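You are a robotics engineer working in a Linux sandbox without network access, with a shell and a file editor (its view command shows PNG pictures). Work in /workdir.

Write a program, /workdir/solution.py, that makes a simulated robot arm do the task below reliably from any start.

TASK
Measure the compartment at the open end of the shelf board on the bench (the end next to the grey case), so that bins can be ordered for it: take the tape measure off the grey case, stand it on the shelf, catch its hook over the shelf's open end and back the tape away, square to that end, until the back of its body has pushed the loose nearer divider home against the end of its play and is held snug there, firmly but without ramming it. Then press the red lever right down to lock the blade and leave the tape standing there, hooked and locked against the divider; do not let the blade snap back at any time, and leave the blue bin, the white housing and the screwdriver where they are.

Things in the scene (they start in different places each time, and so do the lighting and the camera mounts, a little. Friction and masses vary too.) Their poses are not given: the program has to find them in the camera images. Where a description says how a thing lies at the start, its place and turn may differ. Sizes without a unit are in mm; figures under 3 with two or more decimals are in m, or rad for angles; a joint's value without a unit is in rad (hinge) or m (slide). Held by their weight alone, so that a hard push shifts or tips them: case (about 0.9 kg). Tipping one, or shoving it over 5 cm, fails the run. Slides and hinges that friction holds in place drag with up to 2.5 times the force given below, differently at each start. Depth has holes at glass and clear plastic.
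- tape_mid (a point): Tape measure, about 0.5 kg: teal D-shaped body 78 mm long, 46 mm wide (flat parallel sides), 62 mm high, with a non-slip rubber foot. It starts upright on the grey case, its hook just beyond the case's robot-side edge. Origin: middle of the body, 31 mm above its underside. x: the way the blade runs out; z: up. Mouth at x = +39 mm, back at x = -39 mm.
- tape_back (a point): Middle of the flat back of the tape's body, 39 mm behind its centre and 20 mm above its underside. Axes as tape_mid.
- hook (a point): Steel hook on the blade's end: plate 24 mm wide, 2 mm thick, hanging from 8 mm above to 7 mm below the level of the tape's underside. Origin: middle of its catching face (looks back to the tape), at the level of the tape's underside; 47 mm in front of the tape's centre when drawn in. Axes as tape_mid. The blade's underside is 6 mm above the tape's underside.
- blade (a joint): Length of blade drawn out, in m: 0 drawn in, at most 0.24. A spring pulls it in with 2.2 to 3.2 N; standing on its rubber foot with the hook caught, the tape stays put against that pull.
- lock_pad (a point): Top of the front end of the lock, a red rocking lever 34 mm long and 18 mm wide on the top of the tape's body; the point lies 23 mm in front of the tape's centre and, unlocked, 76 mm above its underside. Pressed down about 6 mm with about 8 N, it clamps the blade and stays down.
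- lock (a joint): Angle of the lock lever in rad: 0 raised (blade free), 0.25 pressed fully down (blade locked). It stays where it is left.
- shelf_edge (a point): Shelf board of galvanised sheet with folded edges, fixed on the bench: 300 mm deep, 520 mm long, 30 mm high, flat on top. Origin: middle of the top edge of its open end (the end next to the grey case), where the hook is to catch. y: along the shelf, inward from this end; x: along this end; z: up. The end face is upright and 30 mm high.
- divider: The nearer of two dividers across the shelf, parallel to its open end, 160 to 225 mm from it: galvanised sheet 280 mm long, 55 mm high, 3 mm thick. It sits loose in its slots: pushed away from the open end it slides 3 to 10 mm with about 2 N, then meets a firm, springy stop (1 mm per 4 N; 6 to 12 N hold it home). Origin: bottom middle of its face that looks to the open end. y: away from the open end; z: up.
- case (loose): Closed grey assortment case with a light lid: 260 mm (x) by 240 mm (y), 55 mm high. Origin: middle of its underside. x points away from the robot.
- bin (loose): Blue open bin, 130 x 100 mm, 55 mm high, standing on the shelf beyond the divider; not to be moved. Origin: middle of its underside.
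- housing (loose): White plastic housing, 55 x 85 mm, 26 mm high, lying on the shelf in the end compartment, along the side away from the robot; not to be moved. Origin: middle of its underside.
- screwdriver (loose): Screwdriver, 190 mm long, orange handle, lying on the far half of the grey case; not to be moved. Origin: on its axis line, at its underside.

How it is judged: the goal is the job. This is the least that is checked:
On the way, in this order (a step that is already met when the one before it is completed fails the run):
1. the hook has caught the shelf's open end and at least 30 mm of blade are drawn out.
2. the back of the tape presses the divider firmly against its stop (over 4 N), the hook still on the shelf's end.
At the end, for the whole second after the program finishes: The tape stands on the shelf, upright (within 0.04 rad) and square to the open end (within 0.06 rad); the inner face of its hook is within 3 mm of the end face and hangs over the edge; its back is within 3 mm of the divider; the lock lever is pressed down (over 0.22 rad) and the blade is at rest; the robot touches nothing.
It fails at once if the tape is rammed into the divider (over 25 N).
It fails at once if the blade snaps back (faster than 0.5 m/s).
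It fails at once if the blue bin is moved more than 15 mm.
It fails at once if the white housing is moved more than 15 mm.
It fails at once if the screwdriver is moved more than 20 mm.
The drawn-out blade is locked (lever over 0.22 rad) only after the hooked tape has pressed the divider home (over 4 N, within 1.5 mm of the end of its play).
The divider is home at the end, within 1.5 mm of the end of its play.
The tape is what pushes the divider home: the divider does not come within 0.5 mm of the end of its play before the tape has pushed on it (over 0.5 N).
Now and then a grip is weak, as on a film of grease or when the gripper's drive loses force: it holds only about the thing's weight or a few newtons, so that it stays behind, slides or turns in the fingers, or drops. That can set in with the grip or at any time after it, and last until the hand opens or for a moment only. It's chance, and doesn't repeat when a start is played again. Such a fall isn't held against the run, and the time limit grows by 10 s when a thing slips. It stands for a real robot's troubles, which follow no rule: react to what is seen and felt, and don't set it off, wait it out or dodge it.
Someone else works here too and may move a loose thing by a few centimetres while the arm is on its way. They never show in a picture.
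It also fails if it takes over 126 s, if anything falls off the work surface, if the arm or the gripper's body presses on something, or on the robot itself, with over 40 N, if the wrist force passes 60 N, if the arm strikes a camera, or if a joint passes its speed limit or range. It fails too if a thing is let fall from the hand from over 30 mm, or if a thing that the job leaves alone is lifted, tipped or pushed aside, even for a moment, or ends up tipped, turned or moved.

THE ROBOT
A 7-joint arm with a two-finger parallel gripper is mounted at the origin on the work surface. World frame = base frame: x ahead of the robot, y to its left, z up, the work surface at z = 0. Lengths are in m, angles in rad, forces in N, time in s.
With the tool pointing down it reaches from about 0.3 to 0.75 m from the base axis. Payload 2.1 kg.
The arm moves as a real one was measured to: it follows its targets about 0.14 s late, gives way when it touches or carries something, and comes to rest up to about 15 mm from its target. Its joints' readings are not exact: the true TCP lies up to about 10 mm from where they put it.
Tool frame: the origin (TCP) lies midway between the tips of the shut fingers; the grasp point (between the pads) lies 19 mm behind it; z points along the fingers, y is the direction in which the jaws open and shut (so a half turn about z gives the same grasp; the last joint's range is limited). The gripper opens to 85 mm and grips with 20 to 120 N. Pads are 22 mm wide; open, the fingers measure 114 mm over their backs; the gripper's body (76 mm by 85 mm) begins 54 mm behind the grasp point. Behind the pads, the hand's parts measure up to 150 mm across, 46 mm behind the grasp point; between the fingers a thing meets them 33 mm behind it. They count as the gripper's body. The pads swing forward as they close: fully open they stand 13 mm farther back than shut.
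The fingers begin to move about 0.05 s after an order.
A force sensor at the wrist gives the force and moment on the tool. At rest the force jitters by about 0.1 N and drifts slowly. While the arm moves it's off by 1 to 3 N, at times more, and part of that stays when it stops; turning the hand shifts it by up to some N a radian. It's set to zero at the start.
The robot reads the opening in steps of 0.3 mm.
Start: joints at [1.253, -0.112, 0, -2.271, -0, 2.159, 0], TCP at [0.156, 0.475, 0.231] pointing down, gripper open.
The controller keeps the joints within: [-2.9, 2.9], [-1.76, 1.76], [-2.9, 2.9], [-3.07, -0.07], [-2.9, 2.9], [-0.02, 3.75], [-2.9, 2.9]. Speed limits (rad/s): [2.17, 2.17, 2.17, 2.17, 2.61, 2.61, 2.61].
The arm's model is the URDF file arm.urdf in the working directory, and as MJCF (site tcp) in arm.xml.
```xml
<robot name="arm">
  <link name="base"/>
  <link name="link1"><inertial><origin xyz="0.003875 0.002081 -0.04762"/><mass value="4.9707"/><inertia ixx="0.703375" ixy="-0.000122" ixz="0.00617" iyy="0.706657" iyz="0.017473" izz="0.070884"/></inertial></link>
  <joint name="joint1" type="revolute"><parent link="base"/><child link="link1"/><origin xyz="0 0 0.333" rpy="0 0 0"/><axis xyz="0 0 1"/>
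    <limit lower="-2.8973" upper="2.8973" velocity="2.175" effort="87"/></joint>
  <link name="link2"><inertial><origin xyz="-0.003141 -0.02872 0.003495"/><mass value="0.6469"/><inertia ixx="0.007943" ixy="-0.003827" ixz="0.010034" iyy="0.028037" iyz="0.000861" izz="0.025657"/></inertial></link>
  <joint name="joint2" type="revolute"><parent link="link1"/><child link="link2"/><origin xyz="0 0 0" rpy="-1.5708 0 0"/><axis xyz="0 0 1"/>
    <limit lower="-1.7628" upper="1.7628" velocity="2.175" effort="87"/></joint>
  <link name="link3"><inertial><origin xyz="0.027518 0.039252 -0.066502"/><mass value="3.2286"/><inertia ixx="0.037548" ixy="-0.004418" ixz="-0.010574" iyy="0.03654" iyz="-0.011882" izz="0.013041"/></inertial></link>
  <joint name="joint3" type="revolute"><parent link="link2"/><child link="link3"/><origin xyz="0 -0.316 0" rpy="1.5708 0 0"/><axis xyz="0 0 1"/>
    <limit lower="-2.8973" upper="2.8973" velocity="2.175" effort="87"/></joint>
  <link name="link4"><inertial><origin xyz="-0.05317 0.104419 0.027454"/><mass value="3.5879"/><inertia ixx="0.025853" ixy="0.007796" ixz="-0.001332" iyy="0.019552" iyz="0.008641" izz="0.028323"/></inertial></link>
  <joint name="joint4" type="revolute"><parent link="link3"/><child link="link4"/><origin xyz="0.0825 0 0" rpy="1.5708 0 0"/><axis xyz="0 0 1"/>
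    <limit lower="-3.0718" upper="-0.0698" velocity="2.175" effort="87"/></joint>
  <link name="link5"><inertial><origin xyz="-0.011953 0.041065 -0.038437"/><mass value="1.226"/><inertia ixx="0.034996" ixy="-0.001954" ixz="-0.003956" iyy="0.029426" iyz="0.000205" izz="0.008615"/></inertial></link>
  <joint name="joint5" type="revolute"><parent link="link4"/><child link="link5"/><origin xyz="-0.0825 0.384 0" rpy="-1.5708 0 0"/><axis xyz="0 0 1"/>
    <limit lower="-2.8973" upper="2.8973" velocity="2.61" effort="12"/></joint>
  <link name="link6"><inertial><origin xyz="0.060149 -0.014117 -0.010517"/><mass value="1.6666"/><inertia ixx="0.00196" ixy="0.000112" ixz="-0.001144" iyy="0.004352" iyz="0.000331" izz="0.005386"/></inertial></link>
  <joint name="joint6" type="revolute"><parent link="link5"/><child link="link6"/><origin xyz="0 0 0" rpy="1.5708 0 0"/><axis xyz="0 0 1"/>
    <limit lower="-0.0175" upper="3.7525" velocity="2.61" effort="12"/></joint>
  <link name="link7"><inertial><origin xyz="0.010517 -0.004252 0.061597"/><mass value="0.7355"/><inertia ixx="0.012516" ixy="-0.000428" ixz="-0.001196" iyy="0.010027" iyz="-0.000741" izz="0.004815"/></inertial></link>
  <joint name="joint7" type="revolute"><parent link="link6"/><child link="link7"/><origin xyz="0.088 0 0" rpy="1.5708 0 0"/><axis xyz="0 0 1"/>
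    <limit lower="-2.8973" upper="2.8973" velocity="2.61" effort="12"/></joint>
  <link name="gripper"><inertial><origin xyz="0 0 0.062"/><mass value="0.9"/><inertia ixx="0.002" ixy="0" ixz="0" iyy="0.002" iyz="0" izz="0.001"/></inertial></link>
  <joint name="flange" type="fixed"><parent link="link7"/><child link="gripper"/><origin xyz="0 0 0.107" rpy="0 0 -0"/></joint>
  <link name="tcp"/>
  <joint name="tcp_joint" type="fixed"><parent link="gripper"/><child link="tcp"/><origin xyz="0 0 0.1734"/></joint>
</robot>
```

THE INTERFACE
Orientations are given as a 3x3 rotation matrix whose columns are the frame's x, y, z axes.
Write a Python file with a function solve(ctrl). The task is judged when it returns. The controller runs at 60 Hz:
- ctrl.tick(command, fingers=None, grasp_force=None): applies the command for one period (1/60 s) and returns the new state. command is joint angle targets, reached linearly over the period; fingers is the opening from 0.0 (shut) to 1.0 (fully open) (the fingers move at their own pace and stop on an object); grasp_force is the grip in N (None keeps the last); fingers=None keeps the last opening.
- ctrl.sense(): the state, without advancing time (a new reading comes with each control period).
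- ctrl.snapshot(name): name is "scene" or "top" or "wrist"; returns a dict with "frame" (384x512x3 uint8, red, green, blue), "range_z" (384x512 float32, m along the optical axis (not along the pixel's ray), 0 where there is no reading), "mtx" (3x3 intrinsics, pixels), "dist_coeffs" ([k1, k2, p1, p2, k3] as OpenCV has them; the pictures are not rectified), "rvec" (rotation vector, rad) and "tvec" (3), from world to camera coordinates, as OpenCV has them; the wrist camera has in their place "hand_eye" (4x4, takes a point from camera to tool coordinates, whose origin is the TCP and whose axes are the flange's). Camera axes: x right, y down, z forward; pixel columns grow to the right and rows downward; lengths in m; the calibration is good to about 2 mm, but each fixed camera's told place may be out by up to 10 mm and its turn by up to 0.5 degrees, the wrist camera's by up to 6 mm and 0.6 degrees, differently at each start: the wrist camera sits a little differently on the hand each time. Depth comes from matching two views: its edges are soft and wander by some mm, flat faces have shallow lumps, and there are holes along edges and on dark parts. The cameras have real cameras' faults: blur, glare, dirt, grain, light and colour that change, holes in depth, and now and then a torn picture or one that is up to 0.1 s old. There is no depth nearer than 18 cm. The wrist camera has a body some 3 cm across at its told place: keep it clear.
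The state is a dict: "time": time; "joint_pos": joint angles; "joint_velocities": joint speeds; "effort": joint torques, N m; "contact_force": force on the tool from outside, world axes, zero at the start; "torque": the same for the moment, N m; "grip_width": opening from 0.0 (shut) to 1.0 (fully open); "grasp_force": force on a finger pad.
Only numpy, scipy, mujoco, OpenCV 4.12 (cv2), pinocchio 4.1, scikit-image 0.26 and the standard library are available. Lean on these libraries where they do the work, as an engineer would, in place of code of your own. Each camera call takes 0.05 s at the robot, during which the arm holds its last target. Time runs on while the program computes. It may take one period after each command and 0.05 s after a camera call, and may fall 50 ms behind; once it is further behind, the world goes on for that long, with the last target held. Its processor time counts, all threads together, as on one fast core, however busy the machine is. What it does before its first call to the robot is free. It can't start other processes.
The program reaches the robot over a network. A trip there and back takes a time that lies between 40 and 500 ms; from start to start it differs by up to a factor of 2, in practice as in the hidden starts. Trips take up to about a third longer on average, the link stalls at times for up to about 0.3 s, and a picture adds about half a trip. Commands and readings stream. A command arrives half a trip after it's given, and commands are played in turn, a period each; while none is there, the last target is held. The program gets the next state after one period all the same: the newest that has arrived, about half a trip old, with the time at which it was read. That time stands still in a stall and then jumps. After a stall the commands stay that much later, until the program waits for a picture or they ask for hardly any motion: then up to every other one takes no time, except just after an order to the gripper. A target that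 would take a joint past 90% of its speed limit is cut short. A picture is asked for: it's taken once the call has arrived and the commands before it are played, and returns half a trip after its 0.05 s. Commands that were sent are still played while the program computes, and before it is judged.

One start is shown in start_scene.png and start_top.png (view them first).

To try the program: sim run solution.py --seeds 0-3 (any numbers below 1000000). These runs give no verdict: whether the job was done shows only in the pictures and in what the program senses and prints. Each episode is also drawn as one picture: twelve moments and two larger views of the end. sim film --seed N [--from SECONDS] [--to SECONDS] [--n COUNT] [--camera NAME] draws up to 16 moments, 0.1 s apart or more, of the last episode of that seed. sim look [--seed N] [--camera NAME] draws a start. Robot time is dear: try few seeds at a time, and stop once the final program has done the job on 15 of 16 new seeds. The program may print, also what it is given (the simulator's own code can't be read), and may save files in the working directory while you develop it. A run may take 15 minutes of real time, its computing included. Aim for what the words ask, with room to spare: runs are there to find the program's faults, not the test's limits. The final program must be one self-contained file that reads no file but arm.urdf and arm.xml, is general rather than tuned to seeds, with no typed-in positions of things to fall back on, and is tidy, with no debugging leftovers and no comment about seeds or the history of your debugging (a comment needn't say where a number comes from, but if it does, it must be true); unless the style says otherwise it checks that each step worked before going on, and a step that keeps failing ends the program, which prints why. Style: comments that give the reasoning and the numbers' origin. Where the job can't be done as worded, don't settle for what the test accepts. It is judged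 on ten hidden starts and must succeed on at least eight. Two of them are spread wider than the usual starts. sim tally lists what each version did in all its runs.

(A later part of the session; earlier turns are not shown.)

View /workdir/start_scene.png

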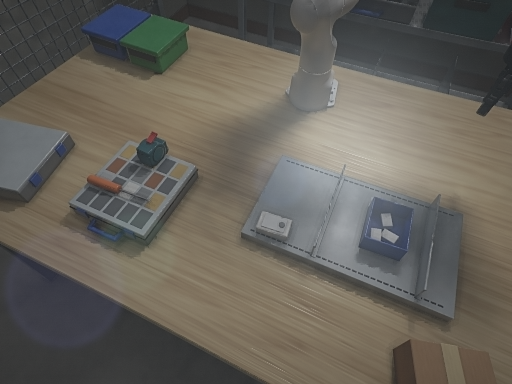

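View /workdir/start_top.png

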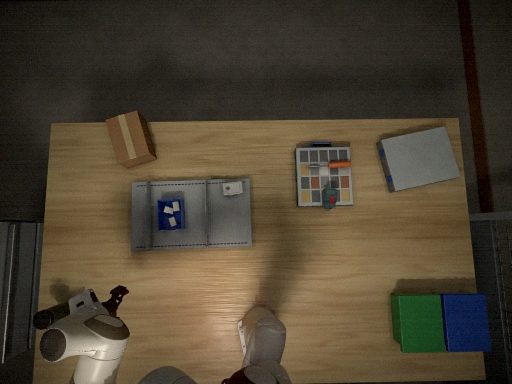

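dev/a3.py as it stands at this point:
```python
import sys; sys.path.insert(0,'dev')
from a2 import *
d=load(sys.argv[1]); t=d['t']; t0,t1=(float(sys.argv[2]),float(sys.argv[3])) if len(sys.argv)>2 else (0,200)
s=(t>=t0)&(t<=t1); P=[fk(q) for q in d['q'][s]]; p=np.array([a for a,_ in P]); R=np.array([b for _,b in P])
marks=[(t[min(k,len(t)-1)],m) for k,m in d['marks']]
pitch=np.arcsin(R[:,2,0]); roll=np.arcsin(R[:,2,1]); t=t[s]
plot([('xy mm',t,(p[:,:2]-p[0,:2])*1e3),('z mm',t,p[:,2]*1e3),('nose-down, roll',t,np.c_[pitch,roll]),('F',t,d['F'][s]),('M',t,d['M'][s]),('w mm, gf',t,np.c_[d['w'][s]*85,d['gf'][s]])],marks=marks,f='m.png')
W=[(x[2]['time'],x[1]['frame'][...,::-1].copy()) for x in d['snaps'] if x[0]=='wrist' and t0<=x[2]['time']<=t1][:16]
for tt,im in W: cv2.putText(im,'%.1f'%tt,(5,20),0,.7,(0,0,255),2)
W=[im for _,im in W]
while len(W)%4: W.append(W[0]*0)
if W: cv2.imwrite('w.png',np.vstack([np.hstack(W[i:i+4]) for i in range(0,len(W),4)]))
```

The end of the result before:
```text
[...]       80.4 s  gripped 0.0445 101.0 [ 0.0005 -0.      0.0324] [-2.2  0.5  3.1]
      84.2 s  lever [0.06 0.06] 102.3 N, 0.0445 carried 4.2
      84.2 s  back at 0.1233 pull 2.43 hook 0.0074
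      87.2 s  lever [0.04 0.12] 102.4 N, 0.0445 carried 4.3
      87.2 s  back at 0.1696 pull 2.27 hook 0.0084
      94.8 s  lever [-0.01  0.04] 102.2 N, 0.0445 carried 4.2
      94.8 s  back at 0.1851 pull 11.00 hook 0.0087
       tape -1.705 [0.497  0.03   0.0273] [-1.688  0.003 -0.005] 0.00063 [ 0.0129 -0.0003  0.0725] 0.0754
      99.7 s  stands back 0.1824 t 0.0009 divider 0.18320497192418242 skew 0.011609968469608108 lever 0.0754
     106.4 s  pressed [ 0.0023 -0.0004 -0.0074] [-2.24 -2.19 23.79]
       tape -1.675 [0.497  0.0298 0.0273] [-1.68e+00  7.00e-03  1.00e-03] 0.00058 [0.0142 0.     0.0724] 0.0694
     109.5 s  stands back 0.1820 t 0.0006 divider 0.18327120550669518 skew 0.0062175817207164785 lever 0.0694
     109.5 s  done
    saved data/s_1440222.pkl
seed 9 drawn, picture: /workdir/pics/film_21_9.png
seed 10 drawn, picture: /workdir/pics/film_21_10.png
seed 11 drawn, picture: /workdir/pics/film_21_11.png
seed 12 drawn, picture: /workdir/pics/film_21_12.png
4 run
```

```bash
cd /workdir; python - <<'E'
import pickle,cv2,numpy as np
rows=[]
for f in ('5509978','6750636','9898477'):
    S=pickle.load(open(f'data/s_{f}.pkl','rb'))['snaps']; W=[x[1]['frame'][...,::-1] for x in S if x[0]=='wrist']
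    rows.append(np.hstack([W[5],W[6],W[8],W[-1]]))
cv2.imwrite('m2.png',np.vstack(rows))
E
python dev/a3.py data/s_1440222.pkl 11 44
```

View /workdir/m2.png

View /workdir/m.png

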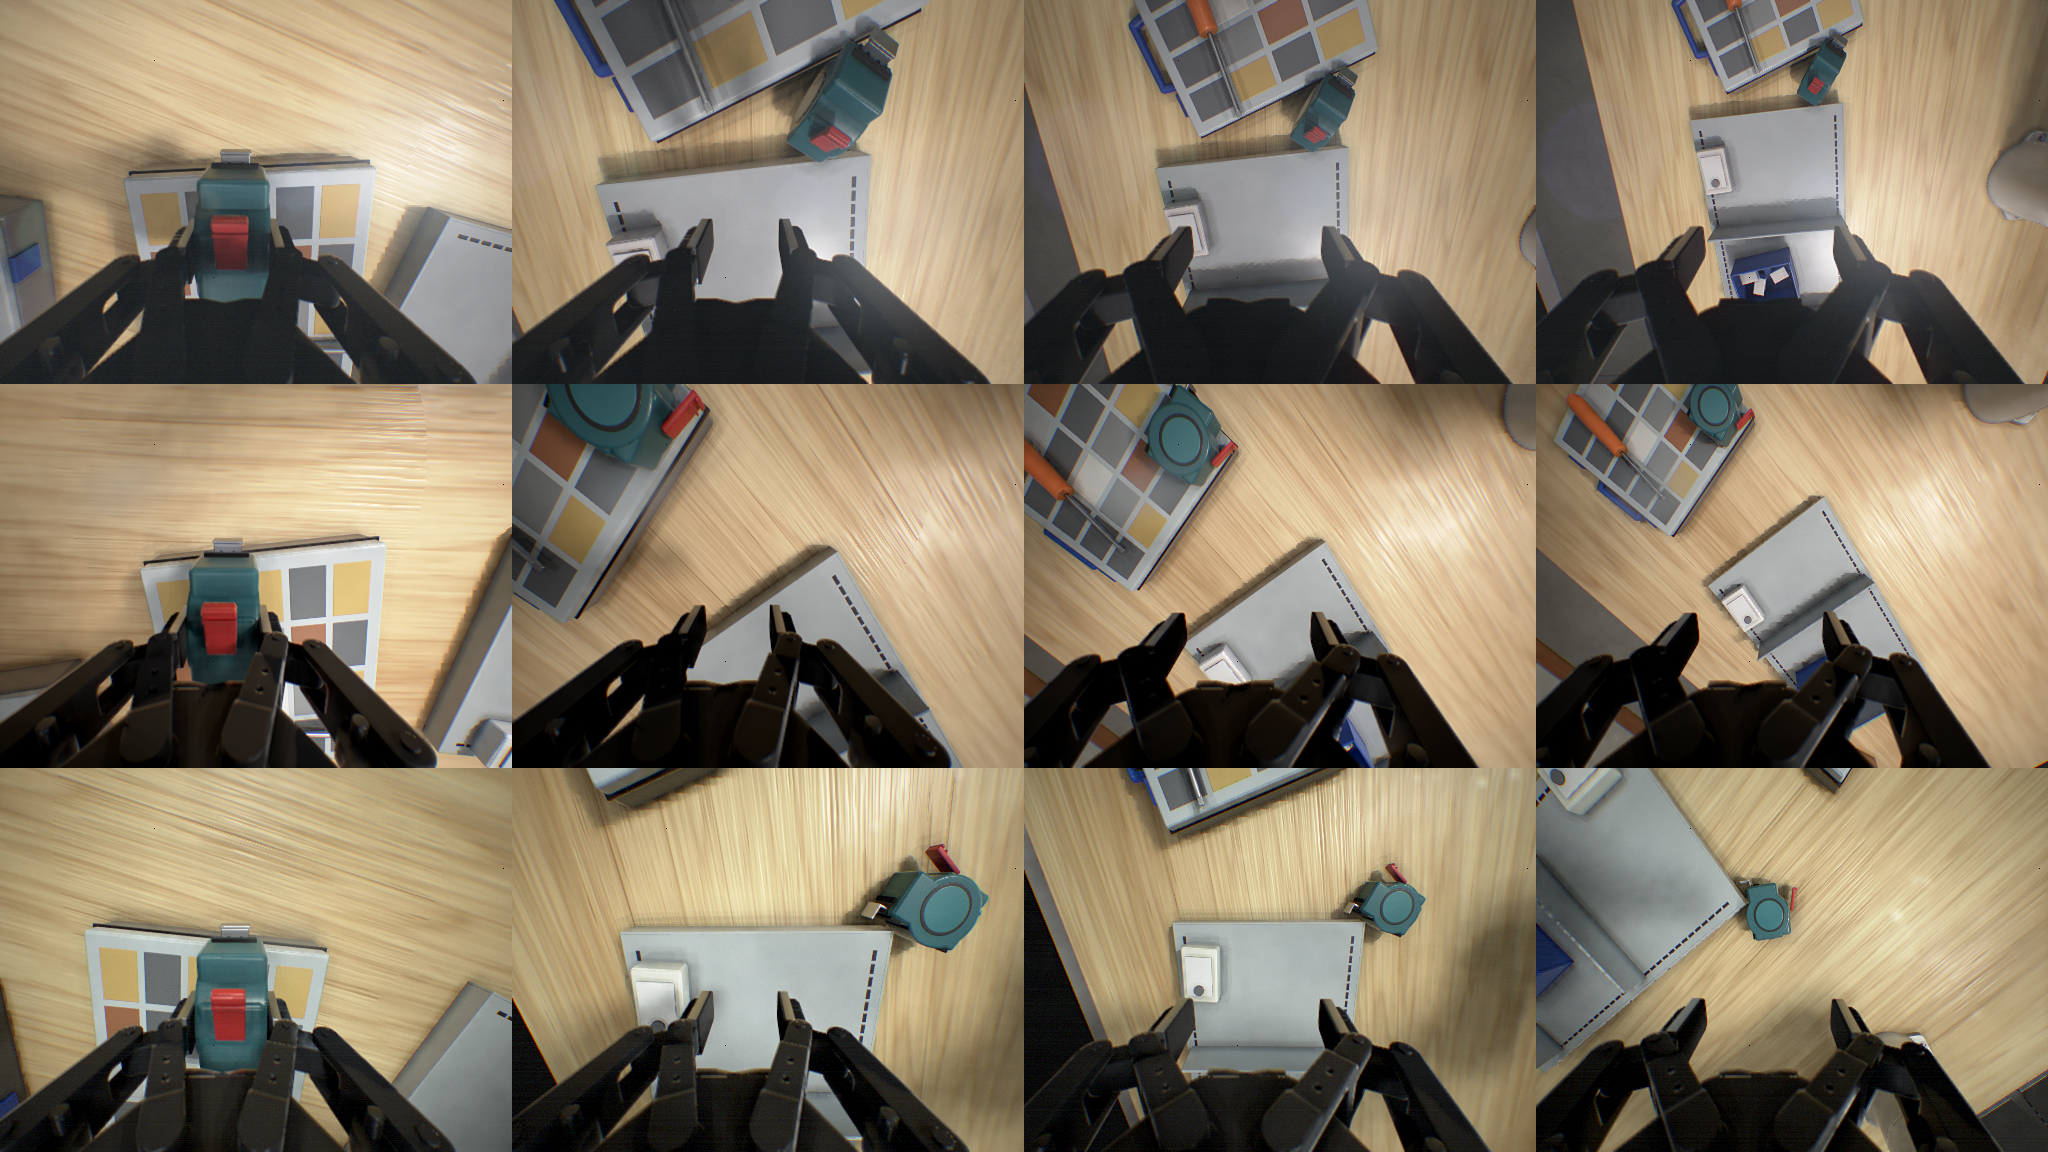

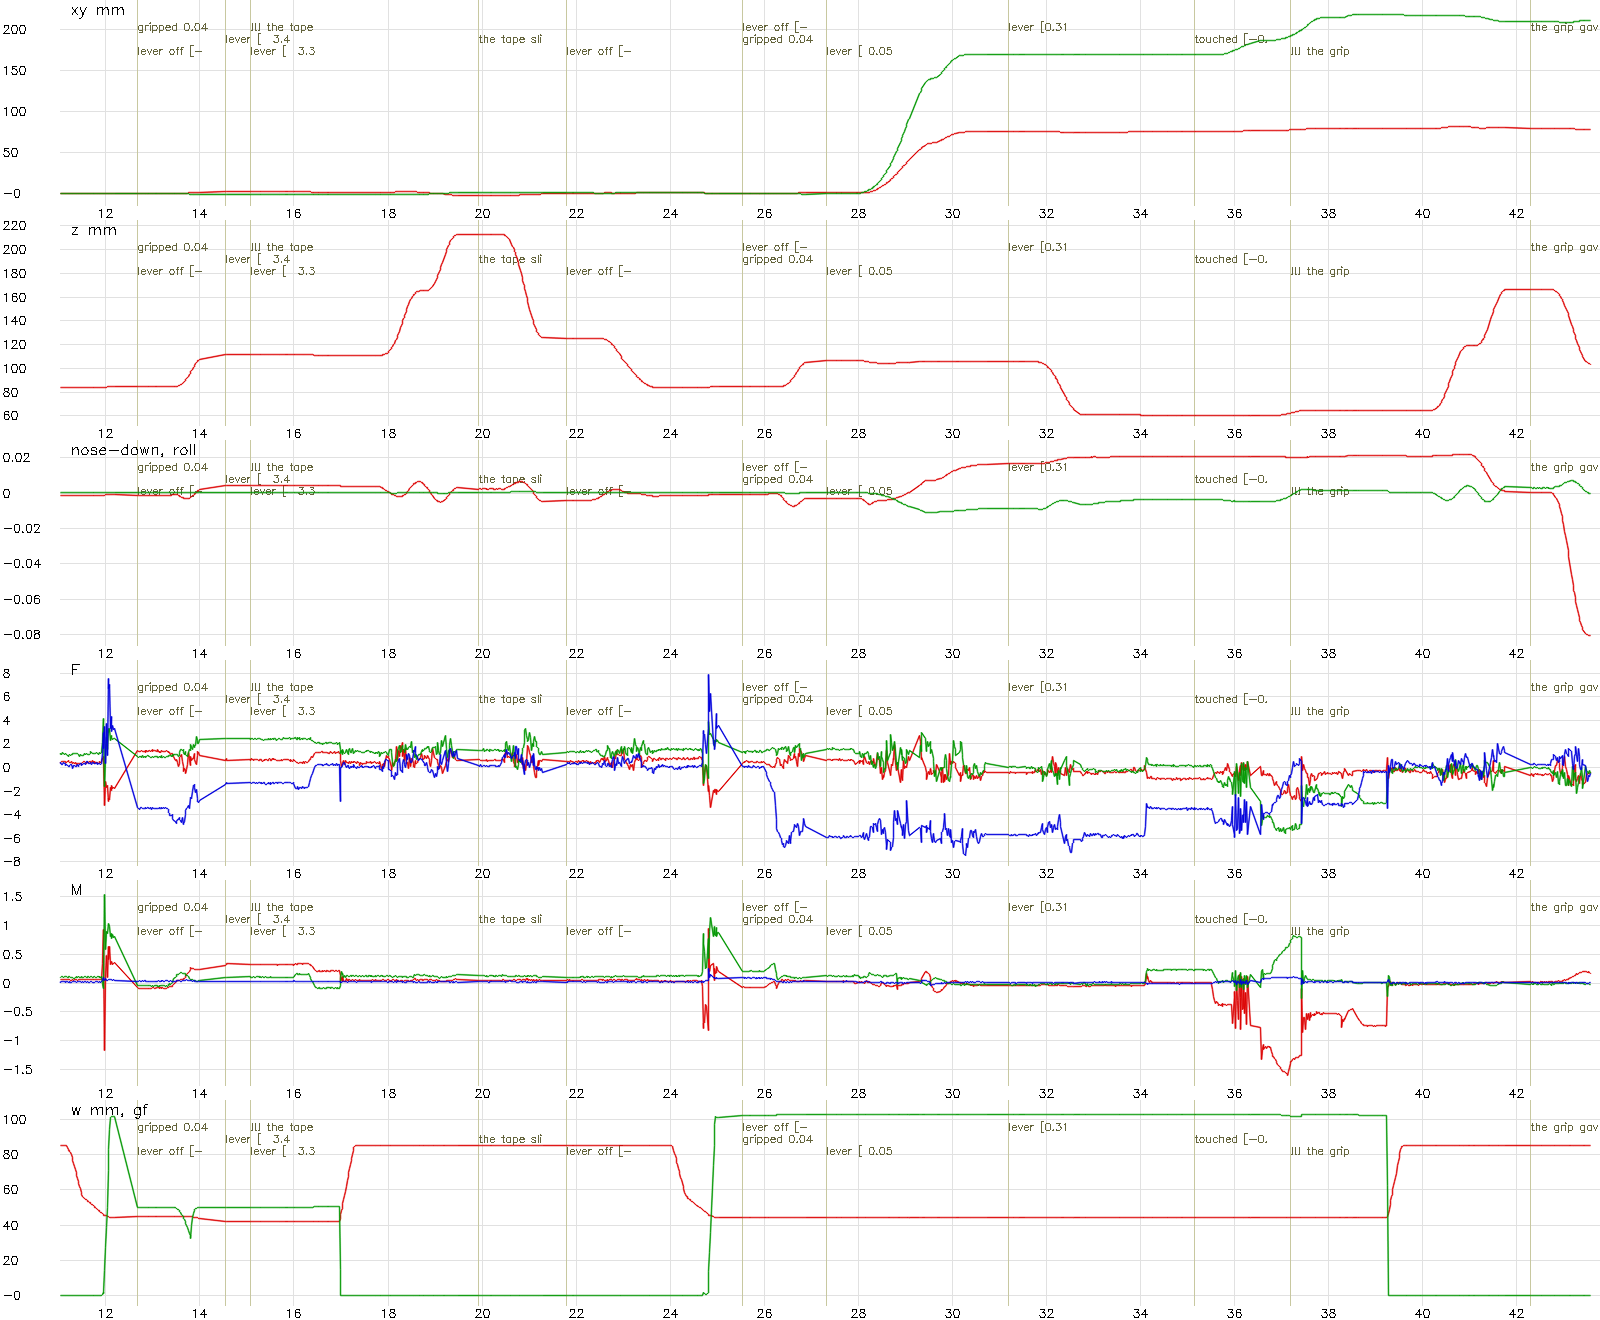

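```bash
cd /workdir; sim film --seed 12 --from 35.8 --to 38.0 --n 12 --camera wrist; python dev/a3.py data/s_1440222.pkl 34 40
```

View /workdir/m.png

```text
picture: /workdir/pics/part_0_12.png
```

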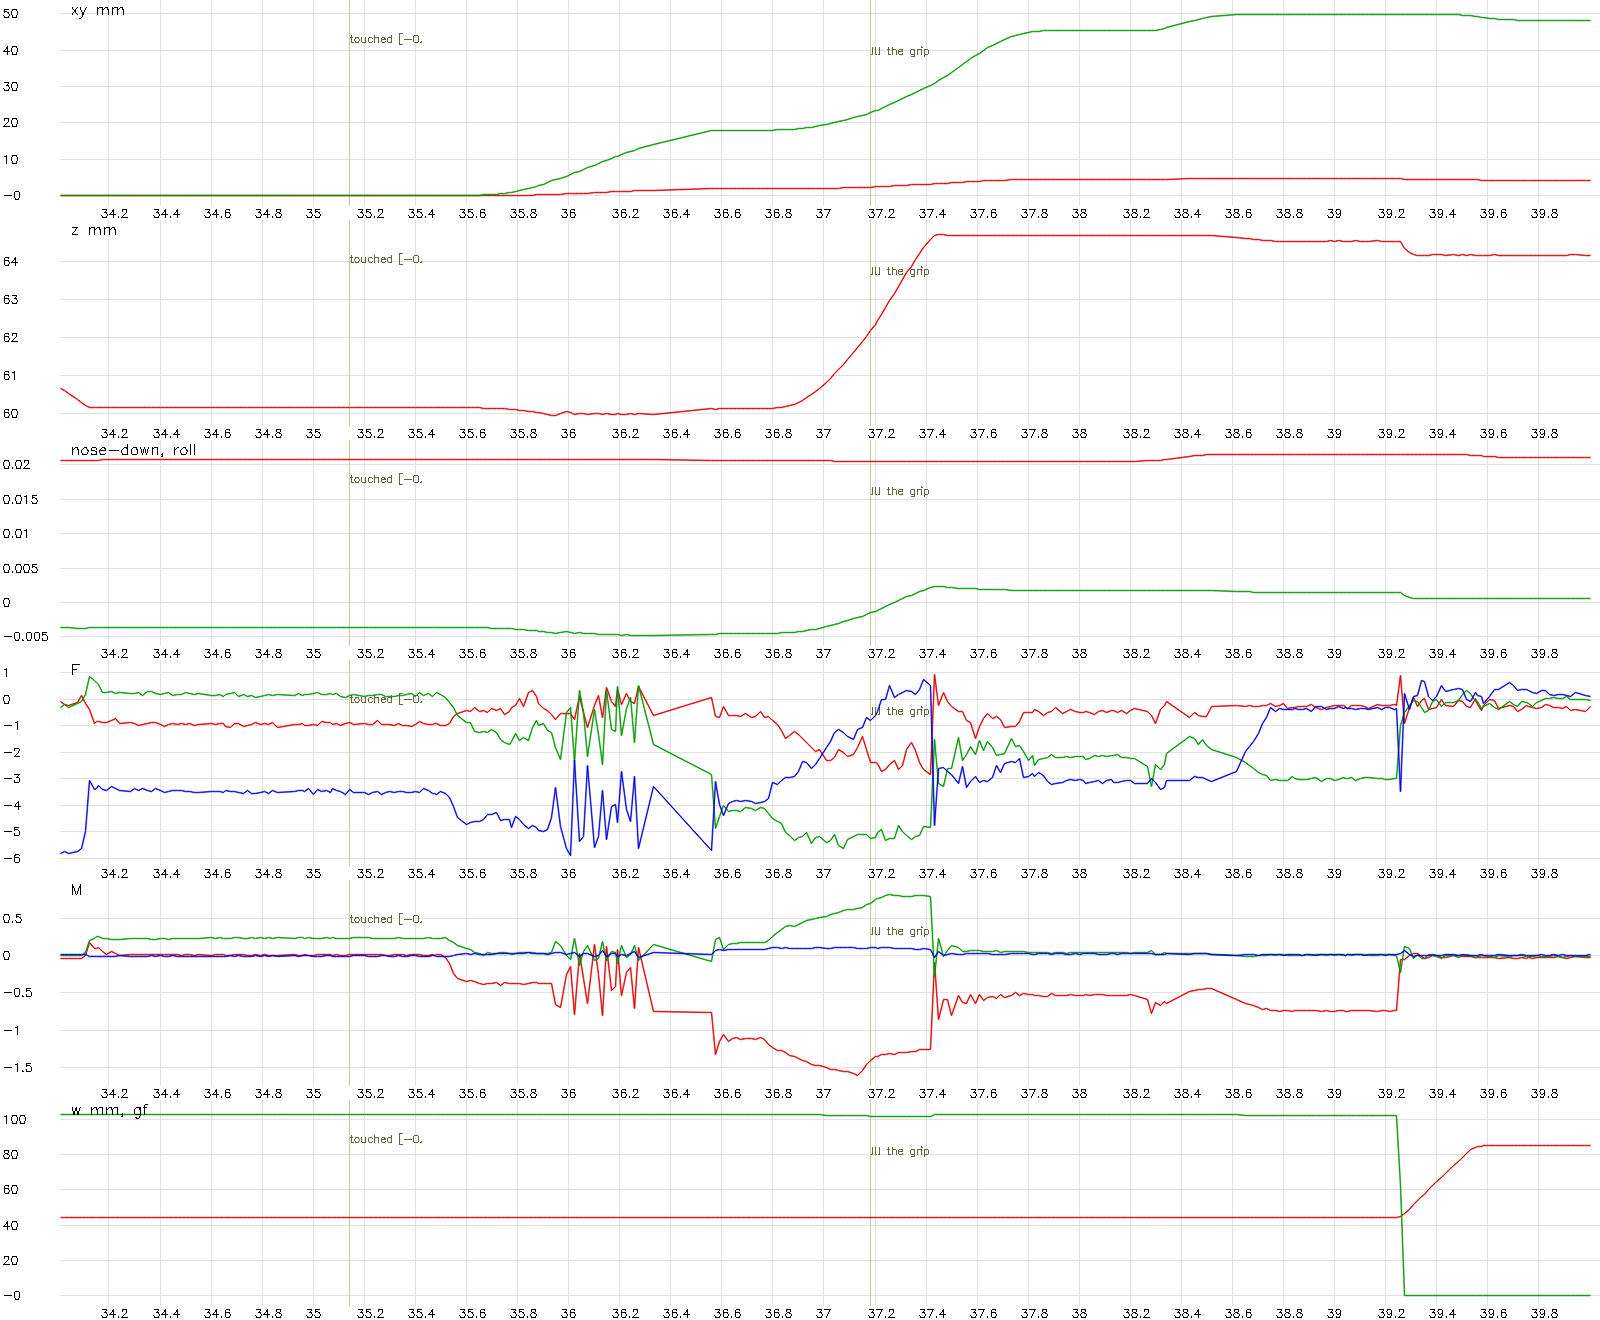

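View /workdir/pics/part_0_12.png

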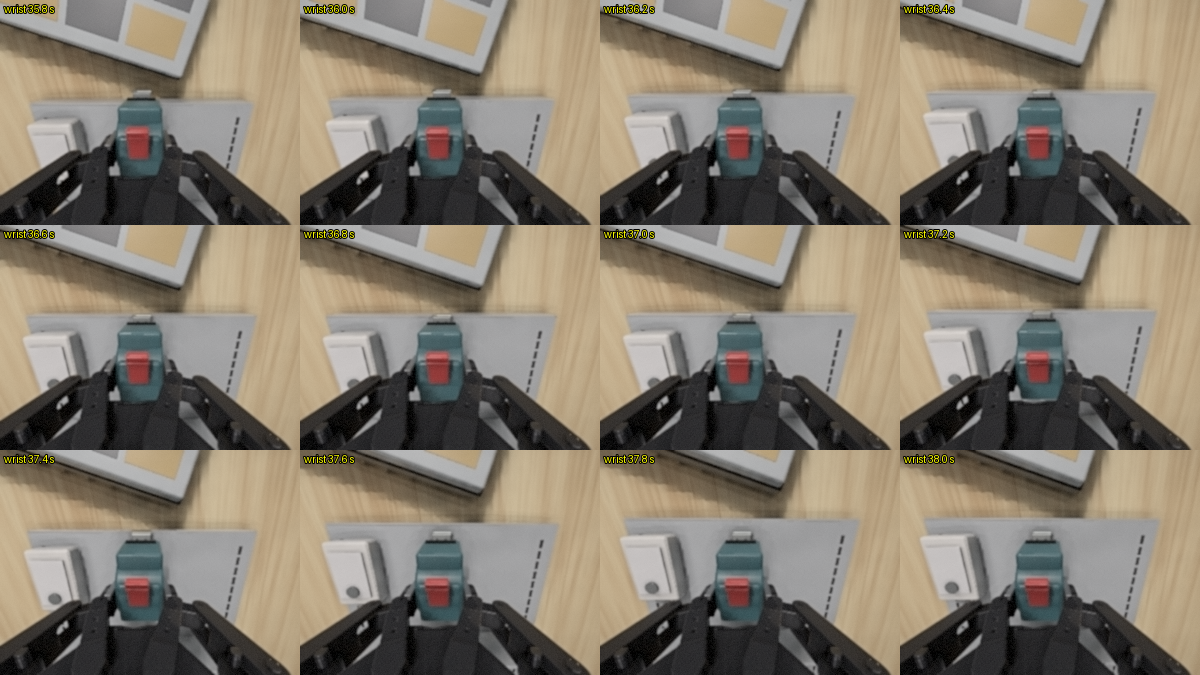

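```bash
cd /workdir; cat > dev/weak.py <<'E'
import mujoco,numpy as np,itertools
from multiprocessing import Pool
# planar toy model: x = direction of drawing, the tape's nose points to -x
def run(a):
    gx,tcp,v,C,L0,muh,pull,dur=a; W=5.4
    zc=(tcp+.0035+.0605)/2; hh=(.0605-tcp-.0035)/2
    xml=f'''<mujoco><option timestep="0.001" cone="elliptic" impratio="10" integrator="implicitfast"/><default><geom solref="0.004 1" solimp="0.95 0.99 0.001" contype="0" conaffinity="0"/></default><worldbody>
    <geom name="shelf" type="box" size=".26 .15 .015" pos=".26 0 -.015"/>
    <body name="tape" pos="{.047+L0} 0 .0005"><freejoint/><geom name="b" type="box" size=".037 .023 .0305" pos="0 0 .0305" mass=".53"/>
      <body pos="-.047 0 0"><joint name="bl" type="slide" axis="-1 0 0" range="0 .24" damping="2" armature=".05"/><geom name="h" type="box" size=".001 .012 .0075" pos="-.001 0 .0005" mass=".02"/><site name="hk" pos="0 0 -.007"/></body></body>
    <body pos="{.047+L0-gx} 0 {zc}" gravcomp="1"><joint name="x" type="slide" axis="1 0 0" damping="75" armature="5"/><joint name="z" type="slide" axis="0 0 1" damping="75" armature="5" frictionloss="0.6"/><geom size=".01" mass=".1"/>
      <body pos="0 .026 0" gravcomp="1"><joint name="f1" type="slide" axis="0 -1 0" damping="30" armature=".2"/><geom name="p1" type="box" size=".009 .003 {hh-.001}" mass=".02"/></body>
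      <body pos="0 -.026 0" gravcomp="1"><joint name="f2" type="slide" axis="0 1 0" damping="30" armature=".2"/><geom name="p2" type="box" size=".009 .003 {hh-.001}" mass=".02"/></body></body></worldbody>
    <equality><joint joint1="f1" joint2="f2" solref="0.003 1"/></equality>
    <contact><pair geom1="p1" geom2="b" friction="1 1" solref="0.004 1"/><pair geom1="p2" geom2="b" friction="1 1" solref="0.004 1"/><pair geom1="shelf" geom2="b" friction="1.2 1.2" solref="0.004 1"/><pair geom1="shelf" geom2="h" friction="{muh} {muh}" solref="0.004 1"/></contact></mujoco>'''
    m=mujoco.MjModel.from_xml_string(xml); d=mujoco.MjData(m); d.qpos[7]=L0
    t0=1.3; trip=None; lead=0; low=1; lift=W-1.2; fz=0
    for i in range(5000):
        t=i*.001; g=50 if not t0<t<t0+dur else C/2
        if trip is None or t<trip+.65: lead+=v*.001*(t>.8)
        else: lift=max(lift-.015,-3)
        fx=565*(lead-d.qpos[8])+pull; Fz=-600*d.qpos[9]+lift
        d.qfrc_applied[6:]=[-pull,fx,Fz,g,g]; mujoco.mj_step(m,d)
        fz+=(Fz-fz)*.01
        if trip is None and t>t0 and (d.qpos[9]>.0015 or fx-75*d.qvel[7]>pull+3.5): trip=t
        if t>t0: low=min(low,-d.site_xpos[0,2])
        if t>t0+2.5 and trip is None: break
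    return low*1e3
if __name__=='__main__':
  with Pool(4) as P:
    for gx,tcp,v in((0,.032,.025),(0,.032,.012),(-.015,.025,.025),(-.015,.025,.015),(-.02,.024,.025),(-.02,.024,.015)):
        Cs=(2,3,4,5,6,7,8,10); G=list(itertools.product(Cs,(.005,.04,.1),(.25,.5),(2.3,3.1),(9,.3)))
        r=np.array(P.map(run,[(gx,tcp,v,*g) for g in G])).reshape(len(Cs),-1)
        print(gx,tcp,v,'hook lost (of 24) per C',dict(zip(Cs,(r<.3).sum(1).tolist())),'worst depth',r.min(1).round(1))
E
time python dev/weak.py
```

```text
0 0.032 0.025 hook lost (of 24) per C {2: 0, 3: 0, 4: 0, 5: 3, 6: 14, 7: 13, 8: 12, 10: 13} worst depth [  5.8   4.9   3.7  -5.7 -18.2 -18.8 -14.9  -6.4]
0 0.032 0.012 hook lost (of 24) per C {2: 0, 3: 0, 4: 0, 5: 1, 6: 7, 7: 9, 8: 8, 10: 6} worst depth [ 6.2  6.2  5.5  0.2 -4.5 -6.6 -4.  -3.5]
-0.015 0.025 0.025 hook lost (of 24) per C {2: 0, 3: 0, 4: 0, 5: 0, 6: 0, 7: 2, 8: 2, 10: 1} worst depth [ 5.9  5.9  5.7  5.8  3.4 -5.7 -3.2 -6.4]
-0.015 0.025 0.015 hook lost (of 24) per C {2: 0, 3: 0, 4: 0, 5: 0, 6: 0, 7: 1, 8: 1, 10: 0} worst depth [ 6.5  6.4  6.3  5.6  5.1 -2.3 -1.8  3. ]
-0.02 0.024 0.025 hook lost (of 24) per C {2: 0, 3: 0, 4: 0, 5: 0, 6: 0, 7: 0, 8: 1, 10: 0} worst depth [ 5.7  6.   5.8  5.9  4.4  0.6 -2.8  2.9]
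-0.02 0.024 0.015 hook lost (of 24) per C {2: 0, 3: 0, 4: 0, 5: 0, 6: 0, 7: 0, 8: 0, 10: 0} worst depth [6.5 6.5 6.3 5.8 5.6 3.3 3.9 5.1]

real	0m33.628s
user	2m8.793s
sys	0m0.108s
```

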